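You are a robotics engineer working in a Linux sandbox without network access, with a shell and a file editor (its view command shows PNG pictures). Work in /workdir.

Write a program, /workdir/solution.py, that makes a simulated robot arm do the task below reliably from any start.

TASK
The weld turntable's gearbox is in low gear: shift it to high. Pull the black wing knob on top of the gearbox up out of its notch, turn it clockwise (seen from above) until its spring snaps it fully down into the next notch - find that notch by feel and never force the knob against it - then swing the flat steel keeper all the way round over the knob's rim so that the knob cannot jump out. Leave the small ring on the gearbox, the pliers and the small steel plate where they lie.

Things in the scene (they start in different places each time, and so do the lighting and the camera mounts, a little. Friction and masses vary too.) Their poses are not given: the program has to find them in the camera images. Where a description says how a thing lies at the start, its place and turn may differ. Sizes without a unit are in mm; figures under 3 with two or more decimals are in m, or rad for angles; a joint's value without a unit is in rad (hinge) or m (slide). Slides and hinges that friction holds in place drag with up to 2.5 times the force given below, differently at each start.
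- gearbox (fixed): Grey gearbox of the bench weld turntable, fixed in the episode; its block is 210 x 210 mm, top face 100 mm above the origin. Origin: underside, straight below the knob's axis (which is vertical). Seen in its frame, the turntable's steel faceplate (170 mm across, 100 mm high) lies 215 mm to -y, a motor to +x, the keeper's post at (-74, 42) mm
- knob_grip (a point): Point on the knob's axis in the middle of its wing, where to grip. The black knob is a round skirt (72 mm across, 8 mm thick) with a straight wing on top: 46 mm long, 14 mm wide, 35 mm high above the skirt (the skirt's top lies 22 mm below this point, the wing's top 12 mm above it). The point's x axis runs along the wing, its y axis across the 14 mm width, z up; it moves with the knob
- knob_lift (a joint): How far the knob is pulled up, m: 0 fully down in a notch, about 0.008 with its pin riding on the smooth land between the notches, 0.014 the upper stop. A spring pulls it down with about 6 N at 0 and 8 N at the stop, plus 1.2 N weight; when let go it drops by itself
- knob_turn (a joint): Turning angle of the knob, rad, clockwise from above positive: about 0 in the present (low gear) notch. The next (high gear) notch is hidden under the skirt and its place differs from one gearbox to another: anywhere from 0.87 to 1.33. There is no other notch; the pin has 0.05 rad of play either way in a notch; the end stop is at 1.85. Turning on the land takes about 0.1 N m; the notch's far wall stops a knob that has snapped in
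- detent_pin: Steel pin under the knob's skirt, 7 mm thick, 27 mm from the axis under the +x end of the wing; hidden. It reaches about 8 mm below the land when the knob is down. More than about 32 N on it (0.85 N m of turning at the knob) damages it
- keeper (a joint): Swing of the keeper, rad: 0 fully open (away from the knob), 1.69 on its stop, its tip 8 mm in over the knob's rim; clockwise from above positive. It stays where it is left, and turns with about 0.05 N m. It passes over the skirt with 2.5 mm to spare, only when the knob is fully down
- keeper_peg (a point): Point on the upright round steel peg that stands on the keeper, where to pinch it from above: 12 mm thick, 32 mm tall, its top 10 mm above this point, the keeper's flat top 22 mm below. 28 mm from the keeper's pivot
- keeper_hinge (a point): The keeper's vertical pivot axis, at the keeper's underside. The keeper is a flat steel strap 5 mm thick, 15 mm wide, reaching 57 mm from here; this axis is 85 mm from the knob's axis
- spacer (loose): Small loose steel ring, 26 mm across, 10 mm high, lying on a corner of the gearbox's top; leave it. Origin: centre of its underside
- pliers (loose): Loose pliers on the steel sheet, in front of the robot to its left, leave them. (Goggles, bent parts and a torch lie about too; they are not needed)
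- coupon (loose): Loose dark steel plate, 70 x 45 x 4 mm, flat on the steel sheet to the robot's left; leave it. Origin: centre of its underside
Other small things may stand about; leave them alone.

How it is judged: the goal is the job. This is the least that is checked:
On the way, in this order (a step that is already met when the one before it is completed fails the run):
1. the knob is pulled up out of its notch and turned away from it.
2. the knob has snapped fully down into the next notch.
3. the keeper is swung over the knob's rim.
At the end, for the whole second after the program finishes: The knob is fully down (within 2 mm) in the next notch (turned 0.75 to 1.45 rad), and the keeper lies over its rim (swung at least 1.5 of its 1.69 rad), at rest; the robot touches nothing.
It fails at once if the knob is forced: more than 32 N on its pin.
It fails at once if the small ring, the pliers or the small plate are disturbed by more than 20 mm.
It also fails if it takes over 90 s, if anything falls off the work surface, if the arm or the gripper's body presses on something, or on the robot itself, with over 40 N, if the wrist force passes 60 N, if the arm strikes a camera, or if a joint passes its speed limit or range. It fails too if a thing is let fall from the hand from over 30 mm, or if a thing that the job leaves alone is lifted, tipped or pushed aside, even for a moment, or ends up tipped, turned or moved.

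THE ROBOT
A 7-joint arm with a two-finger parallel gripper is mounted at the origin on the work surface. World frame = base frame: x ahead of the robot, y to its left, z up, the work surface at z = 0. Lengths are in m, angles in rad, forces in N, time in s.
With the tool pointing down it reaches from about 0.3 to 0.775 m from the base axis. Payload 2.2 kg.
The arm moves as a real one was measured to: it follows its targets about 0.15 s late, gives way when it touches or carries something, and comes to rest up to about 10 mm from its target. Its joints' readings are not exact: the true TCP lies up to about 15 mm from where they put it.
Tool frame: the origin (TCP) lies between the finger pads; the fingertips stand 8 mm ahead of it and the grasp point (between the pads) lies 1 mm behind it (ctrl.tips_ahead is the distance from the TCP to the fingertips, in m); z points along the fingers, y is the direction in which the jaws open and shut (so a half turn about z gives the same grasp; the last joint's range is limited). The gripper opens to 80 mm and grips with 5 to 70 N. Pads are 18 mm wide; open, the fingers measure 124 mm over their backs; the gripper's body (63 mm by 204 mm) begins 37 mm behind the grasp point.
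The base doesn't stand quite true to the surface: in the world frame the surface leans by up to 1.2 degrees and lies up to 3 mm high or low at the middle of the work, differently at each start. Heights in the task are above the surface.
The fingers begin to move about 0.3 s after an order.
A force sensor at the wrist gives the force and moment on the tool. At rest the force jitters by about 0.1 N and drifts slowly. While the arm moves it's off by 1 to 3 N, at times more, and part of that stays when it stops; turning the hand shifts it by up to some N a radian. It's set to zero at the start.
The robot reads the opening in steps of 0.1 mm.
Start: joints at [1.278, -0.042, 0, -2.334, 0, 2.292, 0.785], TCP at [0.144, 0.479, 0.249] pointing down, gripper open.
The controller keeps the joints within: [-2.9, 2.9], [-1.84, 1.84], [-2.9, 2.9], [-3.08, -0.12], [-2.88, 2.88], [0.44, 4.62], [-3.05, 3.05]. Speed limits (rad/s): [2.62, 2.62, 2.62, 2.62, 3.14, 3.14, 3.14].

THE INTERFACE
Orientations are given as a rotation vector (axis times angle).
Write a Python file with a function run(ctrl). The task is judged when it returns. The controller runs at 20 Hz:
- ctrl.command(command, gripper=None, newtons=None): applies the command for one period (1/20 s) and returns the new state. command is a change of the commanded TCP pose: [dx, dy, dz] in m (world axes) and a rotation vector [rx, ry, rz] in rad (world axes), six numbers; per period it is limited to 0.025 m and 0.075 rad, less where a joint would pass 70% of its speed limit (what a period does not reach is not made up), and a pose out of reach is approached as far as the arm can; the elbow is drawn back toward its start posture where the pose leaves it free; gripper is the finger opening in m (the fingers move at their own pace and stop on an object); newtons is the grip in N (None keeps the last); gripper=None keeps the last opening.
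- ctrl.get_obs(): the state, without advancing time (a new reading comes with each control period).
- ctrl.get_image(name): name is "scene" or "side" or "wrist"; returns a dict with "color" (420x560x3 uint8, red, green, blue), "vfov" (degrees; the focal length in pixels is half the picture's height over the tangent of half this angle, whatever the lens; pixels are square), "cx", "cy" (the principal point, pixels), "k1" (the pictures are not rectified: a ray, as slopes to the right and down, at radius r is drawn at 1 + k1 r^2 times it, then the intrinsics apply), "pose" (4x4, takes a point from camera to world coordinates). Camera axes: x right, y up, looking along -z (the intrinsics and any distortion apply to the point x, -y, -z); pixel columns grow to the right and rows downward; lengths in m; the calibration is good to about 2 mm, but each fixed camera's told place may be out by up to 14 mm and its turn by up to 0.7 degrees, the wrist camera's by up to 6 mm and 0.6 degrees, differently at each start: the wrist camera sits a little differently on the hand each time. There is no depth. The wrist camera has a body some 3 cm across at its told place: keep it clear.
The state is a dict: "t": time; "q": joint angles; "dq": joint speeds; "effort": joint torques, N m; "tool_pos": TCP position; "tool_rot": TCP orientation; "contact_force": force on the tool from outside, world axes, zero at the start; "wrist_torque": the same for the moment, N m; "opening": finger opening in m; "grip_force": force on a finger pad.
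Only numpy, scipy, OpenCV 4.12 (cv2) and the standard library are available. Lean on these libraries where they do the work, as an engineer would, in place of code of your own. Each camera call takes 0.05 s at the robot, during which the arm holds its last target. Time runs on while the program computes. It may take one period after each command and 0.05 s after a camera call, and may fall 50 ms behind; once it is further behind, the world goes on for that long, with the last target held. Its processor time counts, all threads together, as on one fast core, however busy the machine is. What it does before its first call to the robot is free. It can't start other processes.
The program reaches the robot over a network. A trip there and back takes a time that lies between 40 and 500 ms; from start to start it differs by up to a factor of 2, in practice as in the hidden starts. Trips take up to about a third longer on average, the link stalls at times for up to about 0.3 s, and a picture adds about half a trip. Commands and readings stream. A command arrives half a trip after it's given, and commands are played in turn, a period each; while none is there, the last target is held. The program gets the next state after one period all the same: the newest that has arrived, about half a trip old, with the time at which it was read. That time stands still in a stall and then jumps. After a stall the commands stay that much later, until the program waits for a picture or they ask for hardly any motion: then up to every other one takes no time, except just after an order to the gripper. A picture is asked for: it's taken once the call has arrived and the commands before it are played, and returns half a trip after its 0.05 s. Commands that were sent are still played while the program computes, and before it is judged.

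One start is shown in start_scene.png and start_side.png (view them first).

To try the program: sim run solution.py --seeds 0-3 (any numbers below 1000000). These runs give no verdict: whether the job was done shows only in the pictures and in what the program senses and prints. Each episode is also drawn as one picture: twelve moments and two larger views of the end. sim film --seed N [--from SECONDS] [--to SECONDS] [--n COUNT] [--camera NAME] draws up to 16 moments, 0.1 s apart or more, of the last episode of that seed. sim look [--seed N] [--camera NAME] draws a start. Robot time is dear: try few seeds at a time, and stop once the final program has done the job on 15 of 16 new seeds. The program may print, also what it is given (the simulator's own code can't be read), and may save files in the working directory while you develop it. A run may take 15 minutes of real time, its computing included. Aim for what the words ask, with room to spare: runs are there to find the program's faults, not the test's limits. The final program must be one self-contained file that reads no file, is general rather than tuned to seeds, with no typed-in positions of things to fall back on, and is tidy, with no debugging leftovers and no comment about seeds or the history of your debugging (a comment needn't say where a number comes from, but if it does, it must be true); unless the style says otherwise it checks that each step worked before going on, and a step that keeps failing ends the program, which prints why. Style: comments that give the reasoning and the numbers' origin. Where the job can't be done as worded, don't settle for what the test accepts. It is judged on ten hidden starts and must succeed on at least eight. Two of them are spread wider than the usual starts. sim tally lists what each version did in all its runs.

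View /workdir/start_scene.png

View /workdir/start_side.png

```bash
cd /workdir; ls -la; sim --help; sim run --help; sim look --help; sim film --help; nproc; python3 -c "import cv2,scipy;print(cv2.__version__,scipy.__version__)"
```

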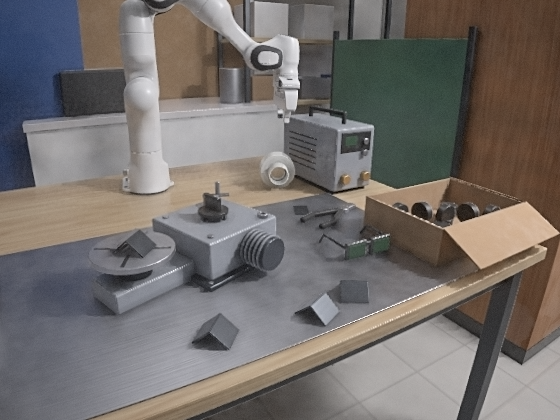

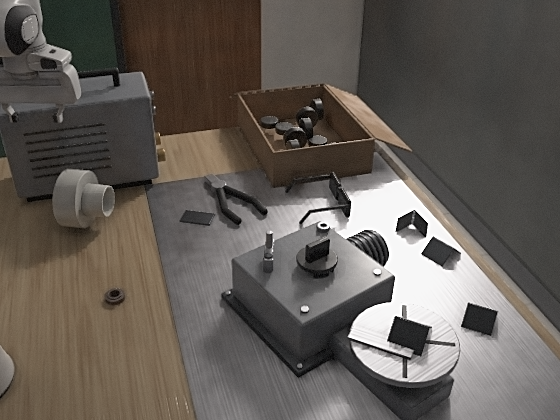

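```text
total 676
drwxr-xr-x  3 agent agent   4096 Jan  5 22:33 .
drwxr-xr-x 23 root  root    4096 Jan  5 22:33 ..
drwxr-xr-x  2 agent agent   4096 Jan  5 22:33 pics
-rw-r--r--  1 agent agent 336775 Jan  1  1970 start_scene.png
-rw-r--r--  1 agent agent 338663 Jan  1  1970 start_side.png
usage: sim [-h] {run,look,film,tally} ...

positional arguments:
  {run,look,film,tally}

options:
  -h, --help            show this help message and exit
usage: sim run [-h] [--seeds SEEDS] [--film] program

positional arguments:
  program

options:
  -h, --help     show this help message and exit
  --seeds SEEDS
  --film
usage: sim look [-h] [--seed SEED] [--camera CAMERA]

options:
  -h, --help       show this help message and exit
  --seed SEED
  --camera CAMERA
usage: sim film [-h] [--seed SEED] [--from START] [--to STOP] [--n N]
                [--camera CAMERA]

options:
  -h, --help       show this help message and exit
  --seed SEED
  --from START
  --to STOP
  --n N
  --camera CAMERA
4
4.12.0 1.16.1
```

```bash
cd /workdir; for s in 1 2 3; do sim look --seed $s; done; sim look --seed 1 --camera wrist; ls pics; sim tally
```

```text
picture: /workdir/pics/look_1.png
picture: /workdir/pics/look_2.png
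picture: /workdir/pics/look_3.png
picture: /workdir/pics/look_4.png
look_1.png
look_2.png
look_3.png
look_4.png
no runs yet
```

View /workdir/pics/look_1.png

View /workdir/pics/look_2.png

View /workdir/pics/look_3.png

View /workdir/pics/look_4.png

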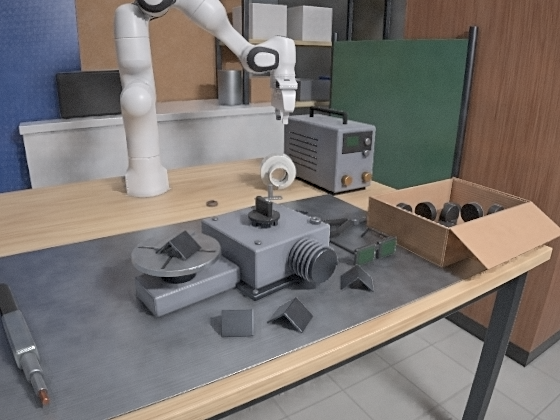

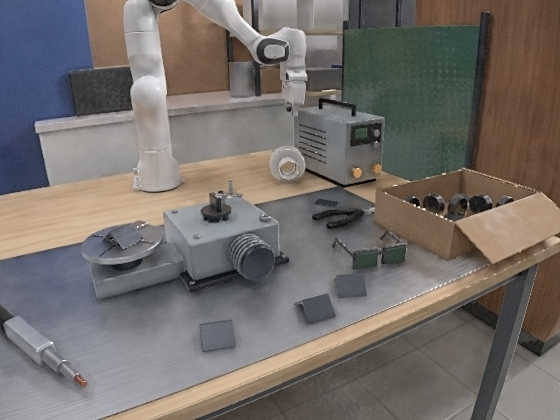

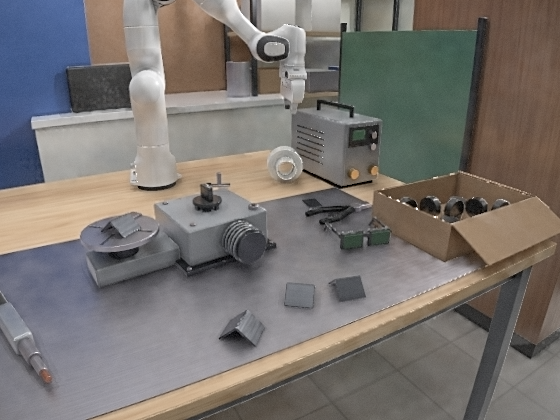

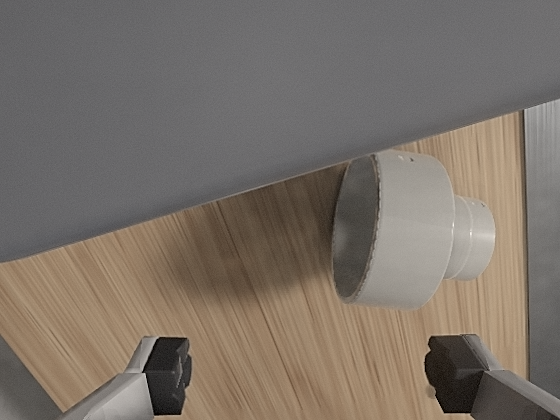

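```bash
cd /workdir; mkdir -p data; cat > p0.py <<'E'
import numpy as np, pickle, time
def run(ctrl):
    np.set_printoptions(precision=4,suppress=True)
    o=ctrl.get_obs(); print(o, ctrl.tips_ahead, [a for a in dir(ctrl) if a[0]!='_'])
    d={}
    for n in ('scene','side','wrist'):
        im=ctrl.get_image(n); d[n]=im
        print(n,{k:v for k,v in im.items() if k!='color'}, ctrl.get_obs()['t'])
    d['obs']=o
    pickle.dump(d,open('/workdir/data/p0.pkl','wb'))
E
sim run p0.py --seeds 0; ls data
```

```text
seed 0: ran (2.11 s)
  peaks (forces smoothed over 0.04 s; joint_speed as a share of its limit): {'wrist_N': 0.04, 'joint_speed': 0.0}
  printed:
    {'t': 0.0, 'q': array([ 1.2779, -0.0424,  0.0001, -2.3364, -0.    ,  2.2924,  0.7854]), 'dq': array([-0.0014, -0.0001, -0.0011, -0.0002,  0.0004,  0.0026,  0.0002]), 'effort': array([ -0.1039, -27.2629,  -0.1299,  20.9695,   0.4616,   2.3631,
             0.0492]), 'tool_pos': array([0.1441, 0.4779, 0.2486]), 'tool_rot': array([ 2.521 ,  1.873 , -0.0021]), 'contact_force': array([0., 0., 0.]), 'wrist_torque': array([-0.0027, -0.0017, -0.004 ]), 'grip_force': 0.0, 'opening': 0.08054599999999999} 0.008 ['MotionError', 'command', 'get_image', 'get_obs', 'tips_ahead']
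    scene {'vfov': 54.386888118917426, 'cx': 271.67775944339496, 'cy': 203.25320654843608, 'k1': -0.11635394457840936, 'pose': array([[ 0.4841, -0.323 ,  0.8132,  1.4123],
           [ 0.8749,  0.1614, -0.4567, -0.2998],
           [ 0.0162,  0.9325,  0.3607,  0.4869],
           [ 0.    ,  0.    ,  0.    ,  1.    ]])} 0.1833
    side {'vfov': 38.532350683779164, 'cx': 276.6632481428601, 'cy': 214.33437082293813, 'k1': -0.12340947462525086, 'pose': array([[ 0.9503,  0.1743, -0.258 ,  0.3057],
           [-0.3113,  0.5236, -0.793 , -0.753 ],
           [-0.0031,  0.8339,  0.5519,  0.7415],
           [ 0.    ,  0.    ,  0.    ,  1.    ]])} 0.4833
    wrist {'vfov': 62.34180478195755, 'cx': 278.30648680897644, 'cy': 216.77351916063523, 'k1': -0.02392824334746394, 'pose': array([[ 0.9574,  0.2663,  0.1117,  0.1554],
           [-0.2888,  0.8827,  0.3707,  0.5625],
           [ 0.0001, -0.3872,  0.922 ,  0.3327],
           [ 0.    ,  0.    ,  0.    ,  1.    ]])} 0.7167
1 run
p0.pkl
```

```bash
cd /workdir; cat > cam.py <<'E'
import numpy as np, cv2
def K(im):
    f=210/np.tan(np.radians(im['vfov'])/2); return f
def ray(im,uv):
    f=K(im); d=(np.atleast_2d(uv)-[im['cx'],im['cy']])/f; s=d.copy()
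    for _ in range(10): s=d/(1+im['k1']*(s**2).sum(1,keepdims=True))
    return np.c_[s[:,0],-s[:,1],-np.ones(len(s))]@im['pose'][:3,:3].T
def hit(im,uv,z):
    r=ray(im,uv); o=im['pose'][:3,3]; return o+r*((z-o[2])/r[:,2:3])
def proj(im,P):
    c=(P-im['pose'][:3,3])@im['pose'][:3,:3]; s=np.stack([c[...,0],-c[...,1]],-1)/-c[...,2:3]
    return s*(1+im['k1']*(s**2).sum(-1,keepdims=True))*K(im)+[im['cx'],im['cy']]
E
python3 -c "
from cam import *; import pickle
d=pickle.load(open('data/p0.pkl','rb'))
print(hit(d['side'],[[318,260],[232,260],[302,325],[394,274]],.1))
print(hit(d['scene'],[[213,216],[265,221],[216,216],[207,207]],.1))
cv2.imwrite('pics/a.png',np.hstack([cv2.resize(d['side']['color'][190:390,210:410,::-1],None,fx=4,fy=4,interpolation=cv2.INTER_CUBIC),cv2.resize(d['scene']['color'][140:340,110:310,::-1],None,fx=4,fy=4,interpolation=cv2.INTER_CUBIC)]))
"
```

View /workdir/pics/a.png

```text
[[ 0.62897795  0.00960232  0.1       ]
 [ 0.48713738  0.05668266  0.1       ]
 [ 0.54729657 -0.13268367  0.1       ]
 [ 0.73684262 -0.06733882  0.1       ]]
[[0.55126568 0.0215614  0.1       ]
 [0.63446388 0.11982122 0.1       ]
 [0.55451521 0.02804844 0.1       ]
 [0.4892934  0.02939118 0.1       ]]
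```

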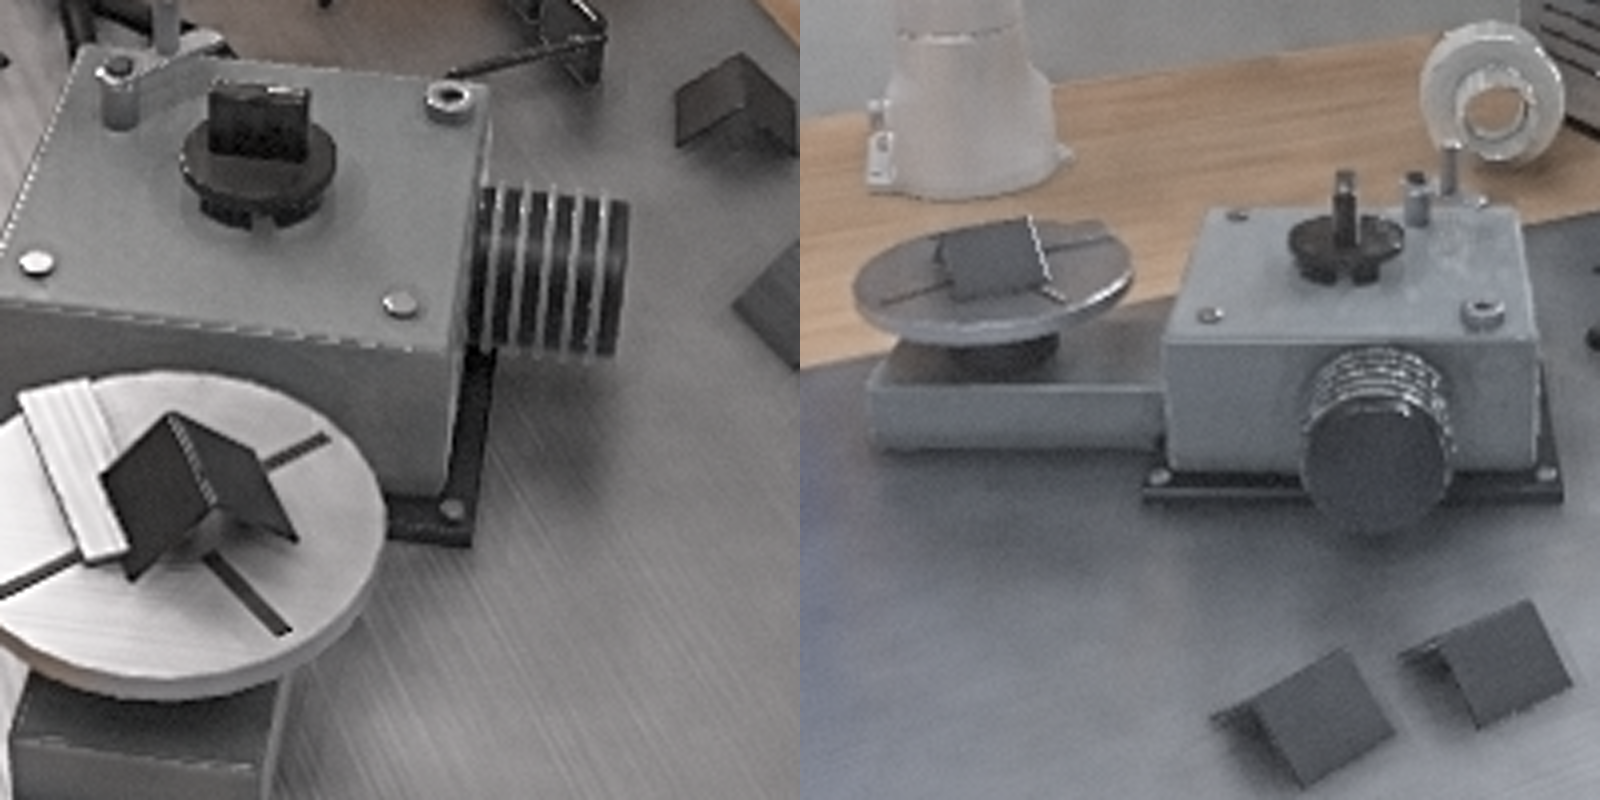

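```bash
cd /workdir; python3 -c "
from cam import *; import pickle
d=pickle.load(open('data/p0.pkl','rb'))
for z in (.11,.12,.13,.14): print(hit(d['side'],[[274.5,230.5]],z),hit(d['scene'],[[246,199]],z))
"
cat > p1.py <<'E'
import numpy as np, pickle
from scipy.spatial.transform import Rotation as R
def down(y): return R.from_euler('z',y)*R.from_euler('x',np.pi)
def run(ctrl):
    np.set_printoptions(precision=4,suppress=True,linewidth=200)
    o=ctrl.get_obs(); S=dict(p=o['tool_pos'].copy(),r=R.from_rotvec(o['tool_rot'])); log=[]; ims=[]
    def step(p,r):
        o=ctrl.command(np.r_[p-S['p'],(r*S['r'].inv()).as_rotvec()]); S['p']=p;S['r']=r; log.append((p,r.as_rotvec(),o)); return o
    def move(p,y,T):
        p=np.array(p);p0=S['p'];r0=S['r'];w=(down(y)*r0.inv()).as_rotvec();n=int(T*20)
        for i in range(1,n+1):
            s=(1-np.cos(np.pi*i/n))/2; step(p0+(p-p0)*s,R.from_rotvec(w*s)*r0)
        for i in range(20): o=step(S['p'],S['r'])
        print(o['t'],o['tool_pos']-p,(R.from_rotvec(o['tool_rot'])*S['r'].inv()).as_rotvec(),o['contact_force'],o['wrist_torque'],o['q'])
        ims.append((ctrl.get_image('wrist'),ctrl.get_obs()))
    move([.3,.36,.32],.85,1.5)
    x,y=.57,.08
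    move([x,y,.30],0,2)
    move([x,y,.25],0,1)
    move([x,y,.25],1.2,2)
    move([x,y,.25],-1.2,3)
    move([x,y,.20],-1.2,1)
    move([x,y,.20],-.3,1.5)
    move([x-.05,y+.07,.20],-.3,1.5)
    pickle.dump((ims,log),open('/workdir/data/p1.pkl','wb'))
E
sim run p1.py --seeds 0
python3 -c "
from cam import *; import pickle
ims,log=pickle.load(open('data/p1.pkl','rb'))
I=[i['color'][...,::-1] for i,o in ims]
cv2.imwrite('pics/a.png',np.vstack([np.hstack(I[1:4]),np.hstack(I[5:8])]))
from scipy.spatial.transform import Rotation as R
for i,o in ims:
  r=R.from_rotvec(o['tool_rot']).as_matrix(); print(r.T@(i['pose'][:3,3]-o['tool_pos']),R.from_matrix(r.T@i['pose'][:3,:3]).as_rotvec())
"
```

View /workdir/pics/a.png

```text
[[0.58046878 0.10479233 0.11      ]] [[0.50537521 0.13214    0.11      ]]
[[0.57611757 0.0912092  0.12      ]] [[0.52943912 0.12067997 0.12      ]]
[[0.57176636 0.07762608 0.13      ]] [[0.55350303 0.10921994 0.13      ]]
[[0.56741515 0.06404295 0.14      ]] [[0.57756695 0.09775991 0.14      ]]
seed 0: ran (25.3 s)
  peaks (forces smoothed over 0.04 s; joint_speed as a share of its limit): {'wrist_N': 0.84, 'joint_speed': 0.4}
  printed:
    2.4333 [ 0.0011  0.0039 -0.0043] [0.0175 0.0003 0.0099] [ 0.2337  0.0449 -0.3791] [-0.0251 -0.0189  0.0011] [ 1.0134 -0.2199 -0.1324 -2.3475 -0.0206  2.1426  0.8205]
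    5.7083 [-0.001  -0.0002 -0.0017] [-0.0068 -0.0173  0.0161] [ 0.7723 -0.9601  0.1754] [-0.0188 -0.018  -0.0072] [ 0.3948  0.1012 -0.2597 -2.0254  0.0202  2.1394  0.8952]
    7.9917 [-0.0029 -0.0001  0.0002] [-0.0078  0.0175  0.014 ] [ 0.7329 -0.7904 -0.1019] [-0.0168 -0.0764 -0.0222] [ 0.2678  0.1675 -0.1307 -2.0584  0.0202  2.2061  0.898 ]
    11.2833 [-0.0027  0.0025 -0.0004] [ 0.0087  0.0182 -0.0199] [ 0.095  -0.0556  0.0548] [-0.0536 -0.0232 -0.0108] [ 0.1452  0.1675 -0.0038 -2.0584  0.015   2.2092 -0.2623]
    15.5833 [-0.0022 -0.0002 -0.    ] [-0.0044  0.0155  0.0126] [ 0.2125 -1.6061  0.0323] [-0.0642 -0.0933 -0.0247] [ 0.2238  0.1675 -0.0864 -2.0584  0.015   2.2094  2.1023]
    17.8833 [-0.0034  0.0004  0.0004] [-0.0048  0.0213  0.0118] [ 0.0823 -1.5643 -0.0251] [-0.0694 -0.0829 -0.0223] [ 0.1943  0.2397 -0.0545 -2.0981  0.015   2.3157  2.1046]
    20.675 [-0.0031  0.002   0.0005] [ 0.0036  0.0203 -0.0197] [ 0.788  -0.8901  0.0439] [-0.0333 -0.0832 -0.0212] [ 0.1052  0.2397  0.0379 -2.0981 -0.0032  2.3182  1.2494]
    23.4583 [ 0.0013  0.0015 -0.0038] [0.0022 0.027  0.009 ] [ 0.7479 -0.9762  0.296 ] [-0.03   -0.1008 -0.0041] [ 0.2128  0.1723  0.0686 -2.2071 -0.0032  2.3535  1.3592]
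seed 0 drawn, picture: /workdir/pics/film_2_0.png
1 run
[ 0.08409363 -0.01362032 -0.08420447] [2.00457473 2.00416301 0.40303258]
[ 0.0840228  -0.0135983  -0.08429441] [2.00370231 2.00381905 0.40076517]
[ 0.08406579 -0.01357014 -0.0842784 ] [2.00370271 2.00385855 0.40104052]
[ 0.08408413 -0.01356248 -0.08424353] [2.00382652 2.00426981 0.40195883]
[ 0.08445764 -0.01347451 -0.08427261] [2.00388284 2.00435968 0.4018824 ]
[ 0.08409778 -0.01357068 -0.08427324] [2.00408849 2.00427249 0.40152297]
[ 0.08408871 -0.01353957 -0.08424556] [2.00368118 2.00443832 0.40200801]
[ 0.08410147 -0.01353723 -0.0842577 ] [2.00387808 2.0042712  0.40247703]
```

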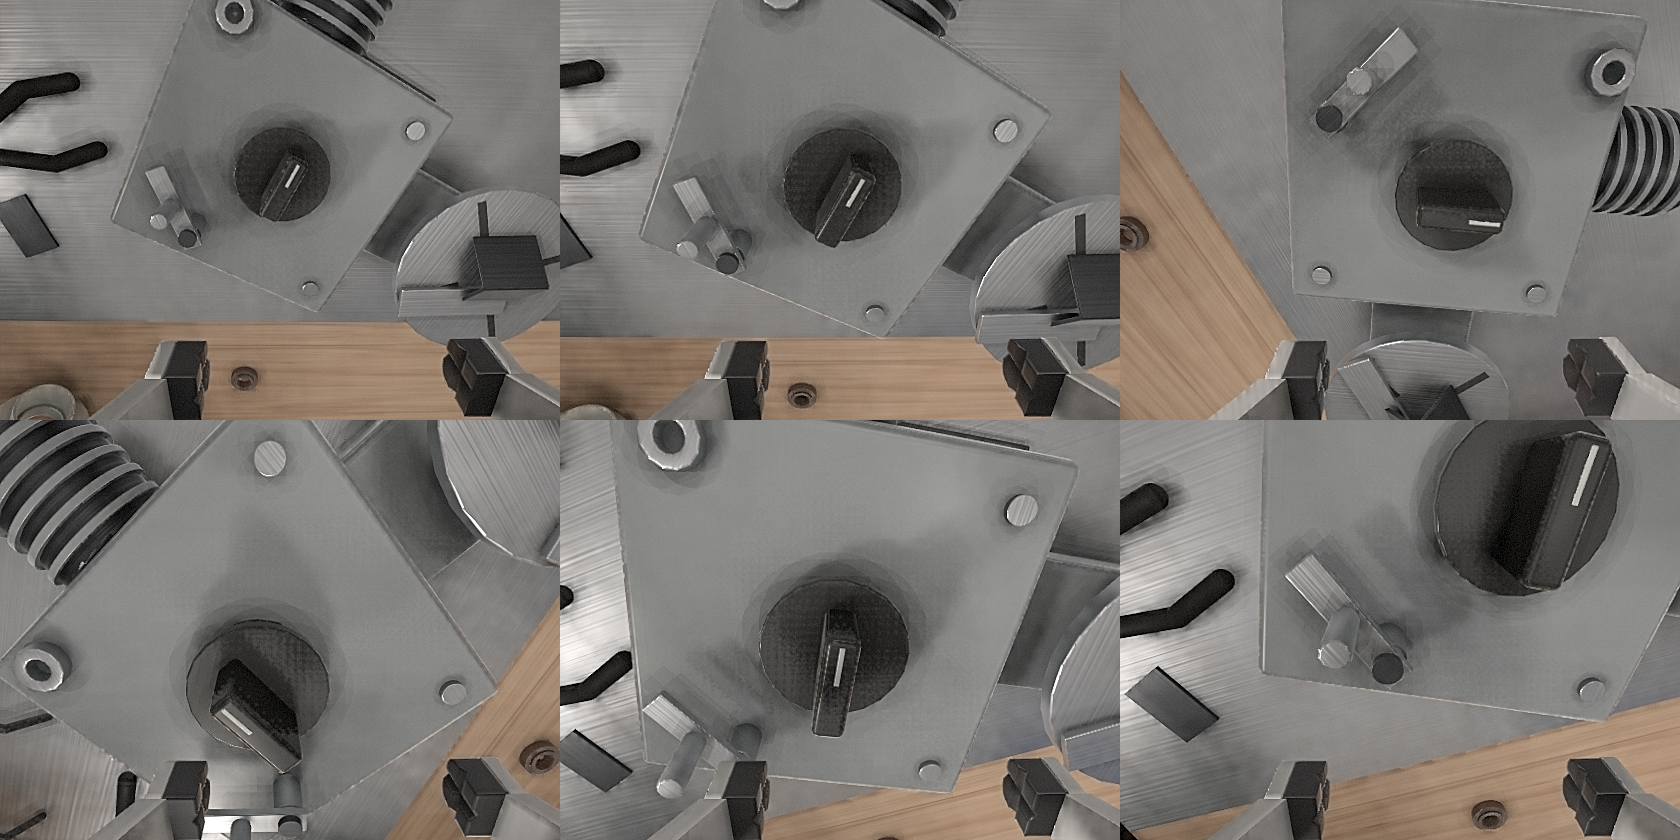

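```bash
cd /workdir; cat > tri.py <<'E'
from cam import *; import pickle
from scipy.optimize import least_squares
np.set_printoptions(precision=4,suppress=True,linewidth=200)
ims,log=pickle.load(open('data/p1.pkl','rb'))
V=[1,2,3,5,6,7]; off=[(0,0),(560,0),(1120,0),(0,420),(560,420),(1120,420)]
pts=dict(cap=[(187,238),(726,263),(1328,119),(290,826),None,(1387,668)],
peg=[(157,220),(686,249),(1358,81),None,(669,787),(1332,654)],
b1=[(415,130),(1005,130),(1536,293),(269,458),(1021,510),None],
b2=[(309,288),(874,313),(1321,274),(453,692),(929,770),(1591,689)],
s0=[(296,166),(862,180),(1501,224),(222,711),(841,648),(1594,446)],
s1=[(286,186),(850,206),(1469,222.5),(249,732),(838,686),(1577,505)],
tip=[(154,170),(684,181),(1409,38),None,(652,701),(1297,562)],
c1=[(453,116),(1050,112),(1556,315),None,(1077,461),None],
c2=[(318,311),(886,337),(1294,294),(497,689),(951,793),(1606,719)],
c3=[(110,219),(640,236),None,None,(645,762),(1260,672)])
X={}
for k,p in pts.items():
    f=lambda P:np.concatenate([proj(ims[v][0],P)-(np.array(q)-o) for v,q,o in zip(V,p,off) if q])
    r=least_squares(f,[.55,.05,.1]); X[k]=r.x; print(k,r.x,r.fun.round(1))
ex=X['c1']-X['c2'];ey=X['c3']-X['c2'];print(np.linalg.norm(ex),np.linalg.norm(ey))
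ex/=np.linalg.norm(ex);ez=np.cross(ex,ey);ez/=np.linalg.norm(ez);ey=np.cross(ez,ex);c=(X['c1']+X['c3'])/2
print(c,ex,ez)
for k in X: print(k,(np.array([ex,ey,ez])@(X[k]-c)*1000).round(1))
cv2.imwrite('pics/a.png',np.hstack([cv2.resize(ims[7][0]['color'][:320,130:530,::-1],None,fx=2.5,fy=2.5,interpolation=cv2.INTER_CUBIC),cv2.resize(ims[6][0]['color'][100:,50:370,::-1],None,fx=2.5,fy=2.5,interpolation=cv2.INTER_CUBIC)]))
t=np.array([l[2]['t'] for l in log]);print(np.diff(t)[:130].round(3))
E
python3 tri.py
```

View /workdir/pics/a.png

```text
cap [0.5416 0.1614 0.1513] [-2.2 -0.6 -1.2 -0.1 -4.4 -2.6 -1.6  1.1  6.1 -3.1]
peg [0.5667 0.1711 0.1791] [-1.3 -0.  -2.3 -0.4 -5.9 -2.5 -4.   1.6  7.9 -5.6]
b1 [ 0.6184 -0.0037  0.1277] [-3.2  0.3 -1.4  1.2 -1.8  0.7 -2.5 -1.9  1.8  0.3]
b2 [0.4795 0.0657 0.1197] [-2.1 -1.3 -1.9 -0.8 -3.8 -2.3  0.1 -1.2 -0.7  0.5  4.7 -1.4]
s0 [0.6019 0.0846 0.1734] [ -3.4  -0.7  -5.   -0.1 -10.5  -3.3  -0.3  -4.5  -2.8   1.4   6.1  -3.8]
s1 [0.5882 0.0904 0.1734] [-3.3  0.6 -5.7  0.3 -8.2 -2.2  1.6 -3.1 -3.  -0.3  6.  -4.4]
tip [0.593  0.1799 0.1495] [-1.6 -1.8 -2.6 -0.6 -5.9 -1.1 -3.9  0.7  7.4 -4.1]
c1 [ 0.6295 -0.0323  0.1214] [-3.6 -1.4 -0.1 -0.6 -1.  -1.2  2.9  0.3]
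c2 [0.4516 0.0559 0.1154] [-2.4 -1.3 -4.2 -0.5 -2.  -3.2  2.  -1.  -0.9 -1.   5.5 -0.7]
c3 [0.5397 0.2347 0.1155] [-1.8  1.2 -3.6  1.5 -1.2 -1.5  4.4 -1.7]
0.19864020790467607 0.19928001576964272
[0.5846 0.1012 0.1185] [ 0.8955 -0.444   0.0305] [-0.0276  0.013   0.9995]
cap [-64.3  34.9  34.7]
peg [-45.2  54.8  62. ]
b1 [ 77.1 -78.9   7. ]
b2 [-78.3 -78.4   3.6]
s0 [24.6 -7.1 54.2]
s1 [ 9.7 -8.  54.7]
tip [-26.5  74.3  31.8]
c1 [ 99.6 -99.6  -0. ]
c2 [-99.1 -99.6  -0. ]
c3 [-99.6  99.6  -0. ]
[0.025 0.058 0.042 0.042 0.058 0.042 0.067 0.042 0.042 0.067 0.042 0.042 0.058 0.058 0.033 0.058 0.058 0.033 0.067 0.042 0.042 0.067 0.042 0.05  0.042 0.067 0.042 0.033 0.075 0.033 0.067 0.042 0.058
 0.042 0.058 0.042 0.042 0.067 0.042 0.058 0.05  0.05  0.033 0.067 0.05  0.05  0.05  0.033 0.067 0.342 0.05  0.05  0.042 0.058 0.05  0.042 0.058 0.042 0.058 0.05  0.05  0.05  0.05  0.05  0.05  0.042
 0.058 0.05  0.025 0.058 0.058 0.05  0.05  0.058 0.05  0.05  0.05  0.033 0.067 0.033 0.067 0.033 0.058 0.058 0.042 0.058 0.05  0.033 0.058 0.058 0.05  0.042 0.058 0.042 0.042 0.067 0.05  0.05  0.025
 0.067 0.058 0.05  0.033 0.05  0.058 0.042 0.058 0.058 0.033 0.342 0.05  0.033 0.058 0.058 0.05  0.033 0.067 0.05  0.05  0.05  0.05  0.05  0.042 0.042 0.05  0.067 0.042 0.058 0.042 0.058]
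```

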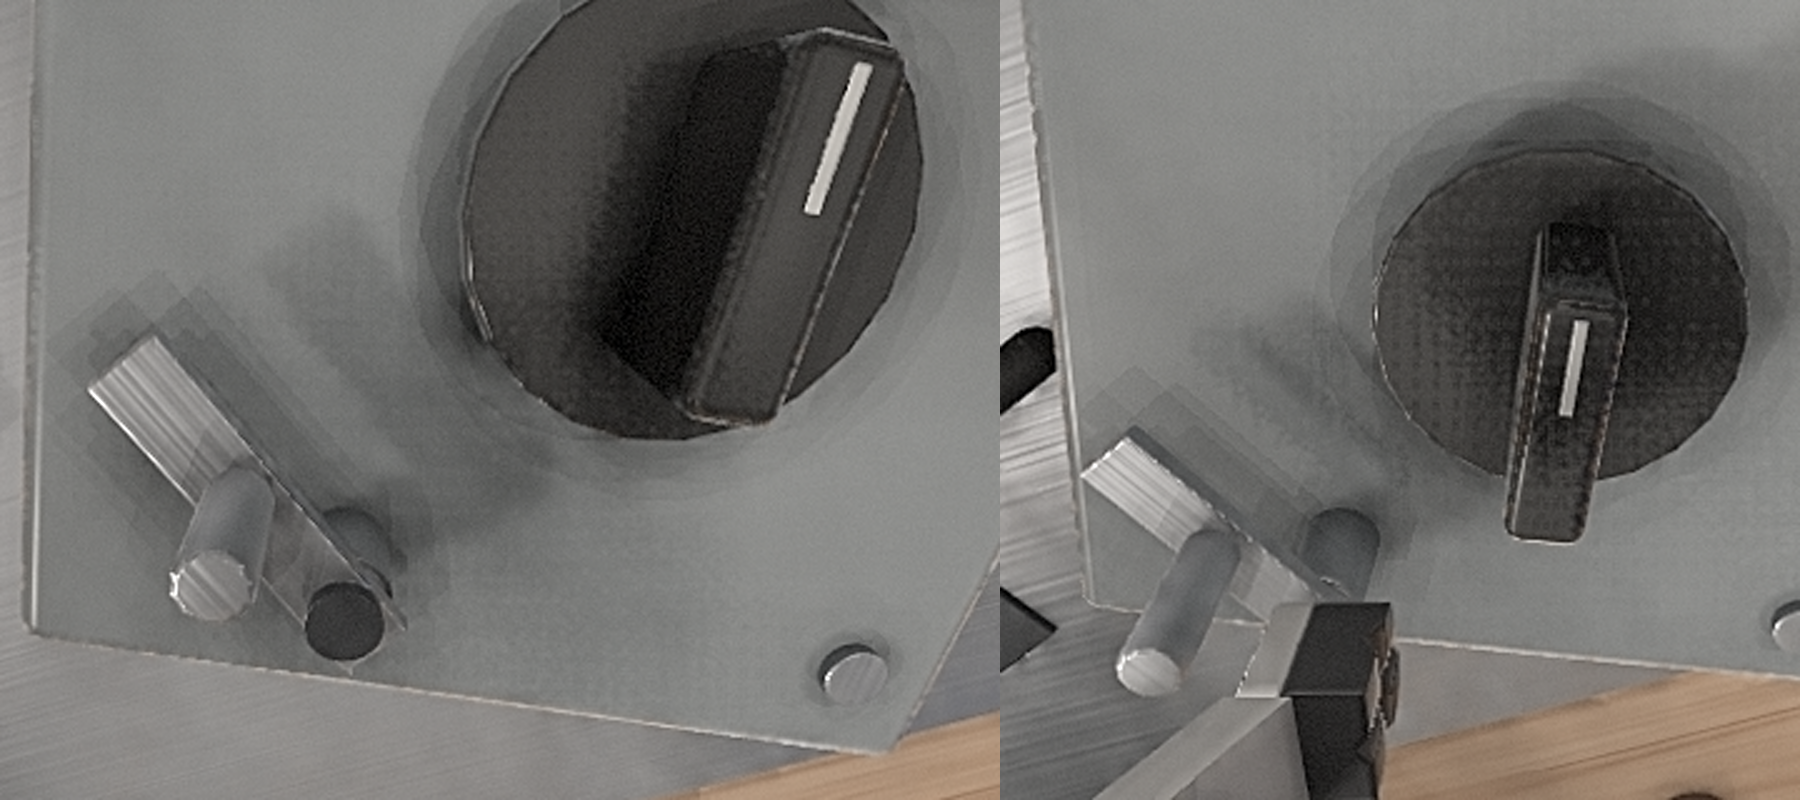

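```bash
cd /workdir; cat > ba.py <<'E'
exec(open('tri.py').read().split("ex=X")[0].replace("print(k,r.x,r.fun.round(1))","pass"))
from scipy.spatial.transform import Rotation as R
from scipy.ndimage import map_coordinates
def T(v):
    M=np.eye(4);M[:3,:3]=R.from_rotvec(v[3:]).as_matrix();M[:3,3]=v[:3];return M
ks=list(pts)
# skirt outlines
ctr=[(282,174),(283,184),(334,195),(258,265),(274,226),(405,80)]
out=[]
for v,c in zip(V,ctr):
    g=cv2.GaussianBlur(cv2.cvtColor(ims[v][0]['color'],cv2.COLOR_RGB2GRAY),(0,0),.8)
    cs,_=cv2.findContours((g<88).astype('uint8'),cv2.RETR_EXTERNAL,cv2.CHAIN_APPROX_NONE)
    cc=[k for k in cs if cv2.pointPolygonTest(k,c,False)>0][0][::6,0].astype(float); out.append(cc[cc[:,1]>2])
def cams(x): return [dict(ims[v][0],pose=ims[v][0]['pose']@T(x[:6])@T(x[6+6*i:12+6*i])) for i,v in enumerate(V)]
def f(x):
    C=cams(x);P=x[42:].reshape(-1,3);r=[x[:3]/.004,x[3:6]/.007,(x[6:42].reshape(6,6)/([.0007]*3+[.002]*3)).ravel()]
    for j,k in enumerate(ks):
        r+=[proj(c,P[j])-(np.array(q)-o) for c,q,o in zip(C,pts[k],off) if q]
    for c,o in zip(C,out):
        d=np.minimum(*[np.linalg.norm(hit(c,o,P[-1,2]-dz)[:,:2]-P[-1,:2],axis=1) for dz in(0.0005,.0075)])
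        r.append((d-.0358)/.001)
    return np.concatenate(r)
r=least_squares(f,np.r_[np.zeros(42),np.concatenate([X[k] for k in ks]),.585,.092,.135],loss='cauchy',x_scale=.001)
x=r.x;print(x[:42].reshape(-1,6));print(r.fun[42:150].round(1))
X=dict(zip(ks+['skirt'],x[42:].reshape(-1,3)))
ex=X['c1']-X['c2'];ey=X['c3']-X['c2'];print(np.linalg.norm(ex),np.linalg.norm(ey))
ex/=np.linalg.norm(ex);ez=np.cross(ex,ey);ez/=np.linalg.norm(ez);ey=np.cross(ez,ex);c=X['skirt']
print(c,ex,ez)
for k in X: print(k,(np.array([ex,ey,ez])@(X[k]-c)*1000).round(1))
E
python3 ba.py
```

```text
[[-0.002  -0.0002  0.0002  0.0106 -0.0015 -0.0009]
 [-0.0002 -0.0002 -0.0037 -0.0007  0.0004  0.0008]
 [ 0.      0.0001 -0.0007 -0.0002 -0.     -0.0002]
 [ 0.0001  0.0001 -0.0003  0.0007 -0.0004 -0.0004]
 [ 0.     -0.      0.0006  0.0003  0.0007  0.0001]
 [-0.0002 -0.0002  0.0003  0.0004  0.     -0.0007]
 [ 0.0035  0.0022  0.0001 -0.0002 -0.0008  0.0004]]
[-0.6  0.   1.7 -0.1  0.8 -0.7  0.2 -0.1  0.2  0.5 -0.5  0.4  0.3 -0.2  0.  -0.7 -0.   0.3  0.6 -0.3 -0.2 -0.6 -0.8  0.5 -0.   0.3  0.2  0.2  0.4 -1.1  0.2  0.2  0.2  0.2  0.5 -0.1 -0.8 -0.2  1.4
  0.3 -0.8  2.   0.1 -1.4 -1.3 -0.  -2.5  0.  -1.1 -0.3  0.7  1.1 -0.  -0.  -0.   0.  -2.2  0.3 -0.2  0.8  0.7  0.6  0.2 -0.8 -0.3 -0.7 -0.7 -2.3 -0.2 -0.6 -0.1  1.4 -0.8 -0.3  1.   0.8 -0.1 -1.7
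  0.1 -0.2  0.  -1.   0.4  1.  -0.1  0.2 -2.2  0.3  2.5 -1.2 -0.   0.1  0.8 -1.4  0.2  2.  -0.   0.4 -0.8  1.4 -0.4 -0.5  0.9 -0.4  1.9  1.  -0.1 -0. ]
0.1987157101207628 0.19687014604542813
[0.5881 0.0929 0.1373] [ 0.8898 -0.4564  0.0046] [-0.0165 -0.022   0.9996]
cap [-72.3  40.8  10. ]
peg [-54.   61.9  38.6]
b1 [ 72.8 -73.  -13.9]
b2 [-82.9 -73.4 -16.6]
s0 [18.1  1.1 37.7]
s1 [ 3.4  0.  37.5]
tip [-34.1  81.1   8.7]
c1 [ 95.8 -94.6 -20.2]
c2 [-102.9  -94.6  -20.2]
c3 [-101.6  102.3  -20.2]
skirt [0. 0. 0.]
```

```bash
cd /workdir; cat > p2.py <<'E'
import pickle, time
def run(ctrl):
    d={n:ctrl.get_image(n) for n in ('scene','side','wrist')}; d['obs']=ctrl.get_obs()
    n='%d'%(d['scene']['cx']*1e4); print(n,d['obs']['t'])
    pickle.dump(d,open('/workdir/data/f_%s.pkl'%n,'wb'))
E
sim run p2.py --seeds 1-12 | grep -v -e peaks -e printed | paste - - ; python3 -c "
from cam import *; import pickle,glob
from scipy.spatial.transform import Rotation as R
np.set_printoptions(precision=4,suppress=True,linewidth=200)
D=[pickle.load(open(f,'rb')) for f in sorted(glob.glob('data/f_*'))]
I=[d['side']['color'][...,::-1] for d in D]
cv2.imwrite('pics/a.png',np.vstack([np.hstack(I[i:i+4]) for i in (0,4,8)]))
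I=[d['wrist']['color'][290:,:,::-1] for d in D]
cv2.imwrite('pics/b.png',np.vstack([np.hstack(I[i:i+3]) for i in (0,3,6,9)]))
for d in D:
  i,o=d['wrist'],d['obs'];r=R.from_rotvec(o['tool_rot']).as_matrix(); print(r.T@(i['pose'][:3,3]-o['tool_pos']),R.from_matrix(r.T@i['pose'][:3,:3]).as_rotvec(),np.array([i[k] for k in ('vfov','cx','cy','k1')]))
"
```

View /workdir/pics/a.png

View /workdir/pics/b.png

```text
seed 1: ran (2.27 s)	    2716777 0.875
seed 2: ran (2.43 s)	    2716777 1.0167
seed 3: ran (2.18 s)	    2716777 0.8083
seed 4: ran (2.28 s)	    2716777 0.8917
seed 5: ran (2.18 s)	    2716777 0.8
seed 6: ran (2.19 s)	    2716777 0.8167
seed 7: ran (2.49 s)	    2716777 1.0667
seed 8: ran (2.2 s)	    2716777 0.8083
seed 9: ran (2.13 s)	    2716777 0.725
seed 10: ran (2.04 s)	    2716777 0.6833
seed 11: ran (2.06 s)	    2716777 0.6917
seed 12: ran (2.24 s)	    2716777 0.85
12 run	
Traceback (most recent call last):
  File "<string>", line 7, in <module>
    cv2.imwrite('pics/a.png',np.vstack([np.hstack(I[i:i+4]) for i in (0,4,8)]))
                                        ~~~~~~~~~^^^^^^^^^^
ValueError: need at least one array to concatenate
```

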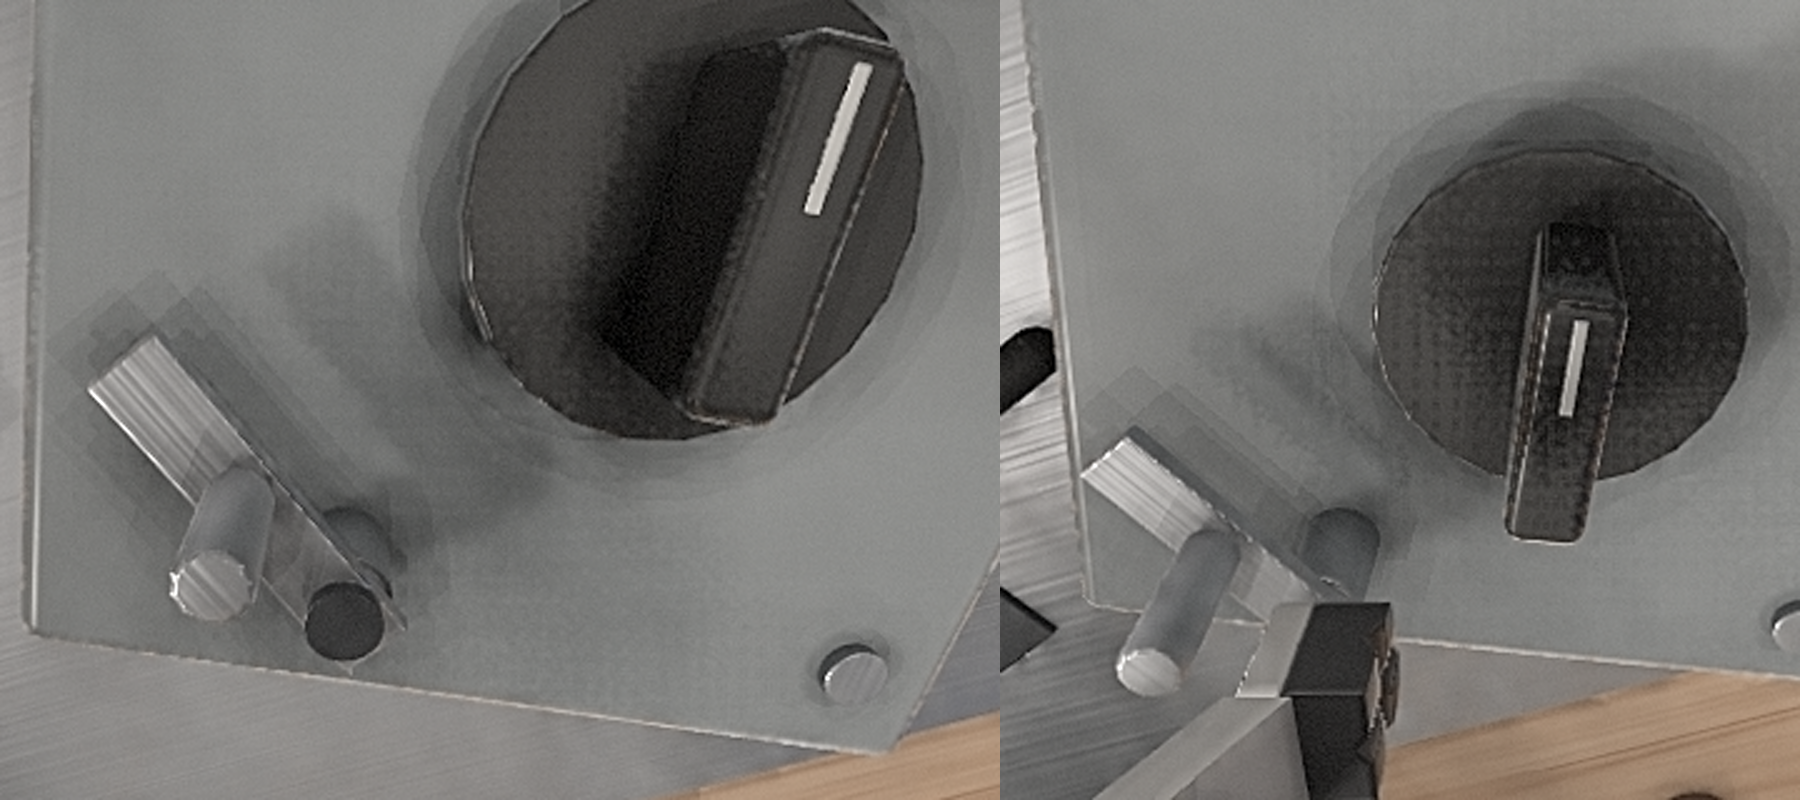

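```text
The path /workdir/pics/b.png does not exist. Please provide a valid path.
```

```bash
cd /workdir; rm data/f_*; sed -i "s/d\['scene'\]\['cx'\]\*1e4/d['scene']['pose'][0,3]*1e6/" p2.py
sim run p2.py --seeds 1-12 | grep -v -e peaks -e printed | paste - - ; python3 -c "
from cam import *; import pickle,glob
from scipy.spatial.transform import Rotation as R
np.set_printoptions(precision=4,suppress=True,linewidth=200)
D=[pickle.load(open(f,'rb')) for f in sorted(glob.glob('data/f_*'))]
I=[d['side']['color'][...,::-1] for d in D]
cv2.imwrite('pics/a.png',np.vstack([np.hstack(I[i:i+4]) for i in (0,4,8)]))
I=[d['wrist']['color'][290:,:,::-1] for d in D]
cv2.imwrite('pics/b.png',np.vstack([np.hstack(I[i:i+3]) for i in (0,3,6,9)]))
for d in D:
  i,o=d['wrist'],d['obs'];r=R.from_rotvec(o['tool_rot']).as_matrix(); print(r.T@(i['pose'][:3,3]-o['tool_pos']),R.from_matrix(r.T@i['pose'][:3,:3]).as_rotvec(),np.array([i[k] for k in ('vfov','cx','cy','k1')]))
"
```

View /workdir/pics/a.png

View /workdir/pics/b.png

```text
seed 1: ran (2.27 s)	    1425644 0.875
seed 2: ran (2.43 s)	    1427267 1.0167
seed 3: ran (2.18 s)	    1421316 0.8083
seed 4: ran (2.28 s)	    1433027 0.8917
seed 5: ran (2.18 s)	    1422485 0.8
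seed 6: ran (2.19 s)	    1422504 0.8167
seed 7: ran (2.49 s)	    1400077 1.0667
seed 8: ran (2.2 s)	    1453140 0.8083
seed 9: ran (2.13 s)	    1420913 0.725
seed 10: ran (2.04 s)	    1421543 0.6833
seed 11: ran (2.06 s)	    1401780 0.6917
seed 12: ran (2.24 s)	    1410825 0.85
12 run	
[ 0.0841 -0.0136 -0.0843] [2.0039 2.0043 0.4019] [ 62.3418 278.3065 216.7735  -0.0239]
[ 0.0841 -0.0136 -0.0842] [2.0039 2.0042 0.4019] [ 62.3418 278.3065 216.7735  -0.0239]
[ 0.0841 -0.0136 -0.0842] [2.0038 2.0042 0.402 ] [ 62.3418 278.3065 216.7735  -0.0239]
[ 0.0841 -0.0136 -0.0843] [2.0039 2.0042 0.4019] [ 62.3418 278.3065 216.7735  -0.0239]
[ 0.0841 -0.0136 -0.0842] [2.0039 2.0042 0.402 ] [ 62.3418 278.3065 216.7735  -0.0239]
[ 0.0841 -0.0136 -0.0842] [2.0038 2.0042 0.402 ] [ 62.3418 278.3065 216.7735  -0.0239]
[ 0.0841 -0.0136 -0.0843] [2.0039 2.0043 0.4019] [ 62.3418 278.3065 216.7735  -0.0239]
[ 0.0841 -0.0136 -0.0843] [2.0039 2.0042 0.4019] [ 62.3418 278.3065 216.7735  -0.0239]
[ 0.0841 -0.0136 -0.0842] [2.0039 2.0042 0.4019] [ 62.3418 278.3065 216.7735  -0.0239]
[ 0.0841 -0.0136 -0.0843] [2.0039 2.0042 0.4019] [ 62.3418 278.3065 216.7735  -0.0239]
[ 0.0841 -0.0136 -0.0842] [2.0039 2.0042 0.402 ] [ 62.3418 278.3065 216.7735  -0.0239]
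[ 0.0841 -0.0136 -0.0842] [2.0039 2.0042 0.402 ] [ 62.3418 278.3065 216.7735  -0.0239]
```

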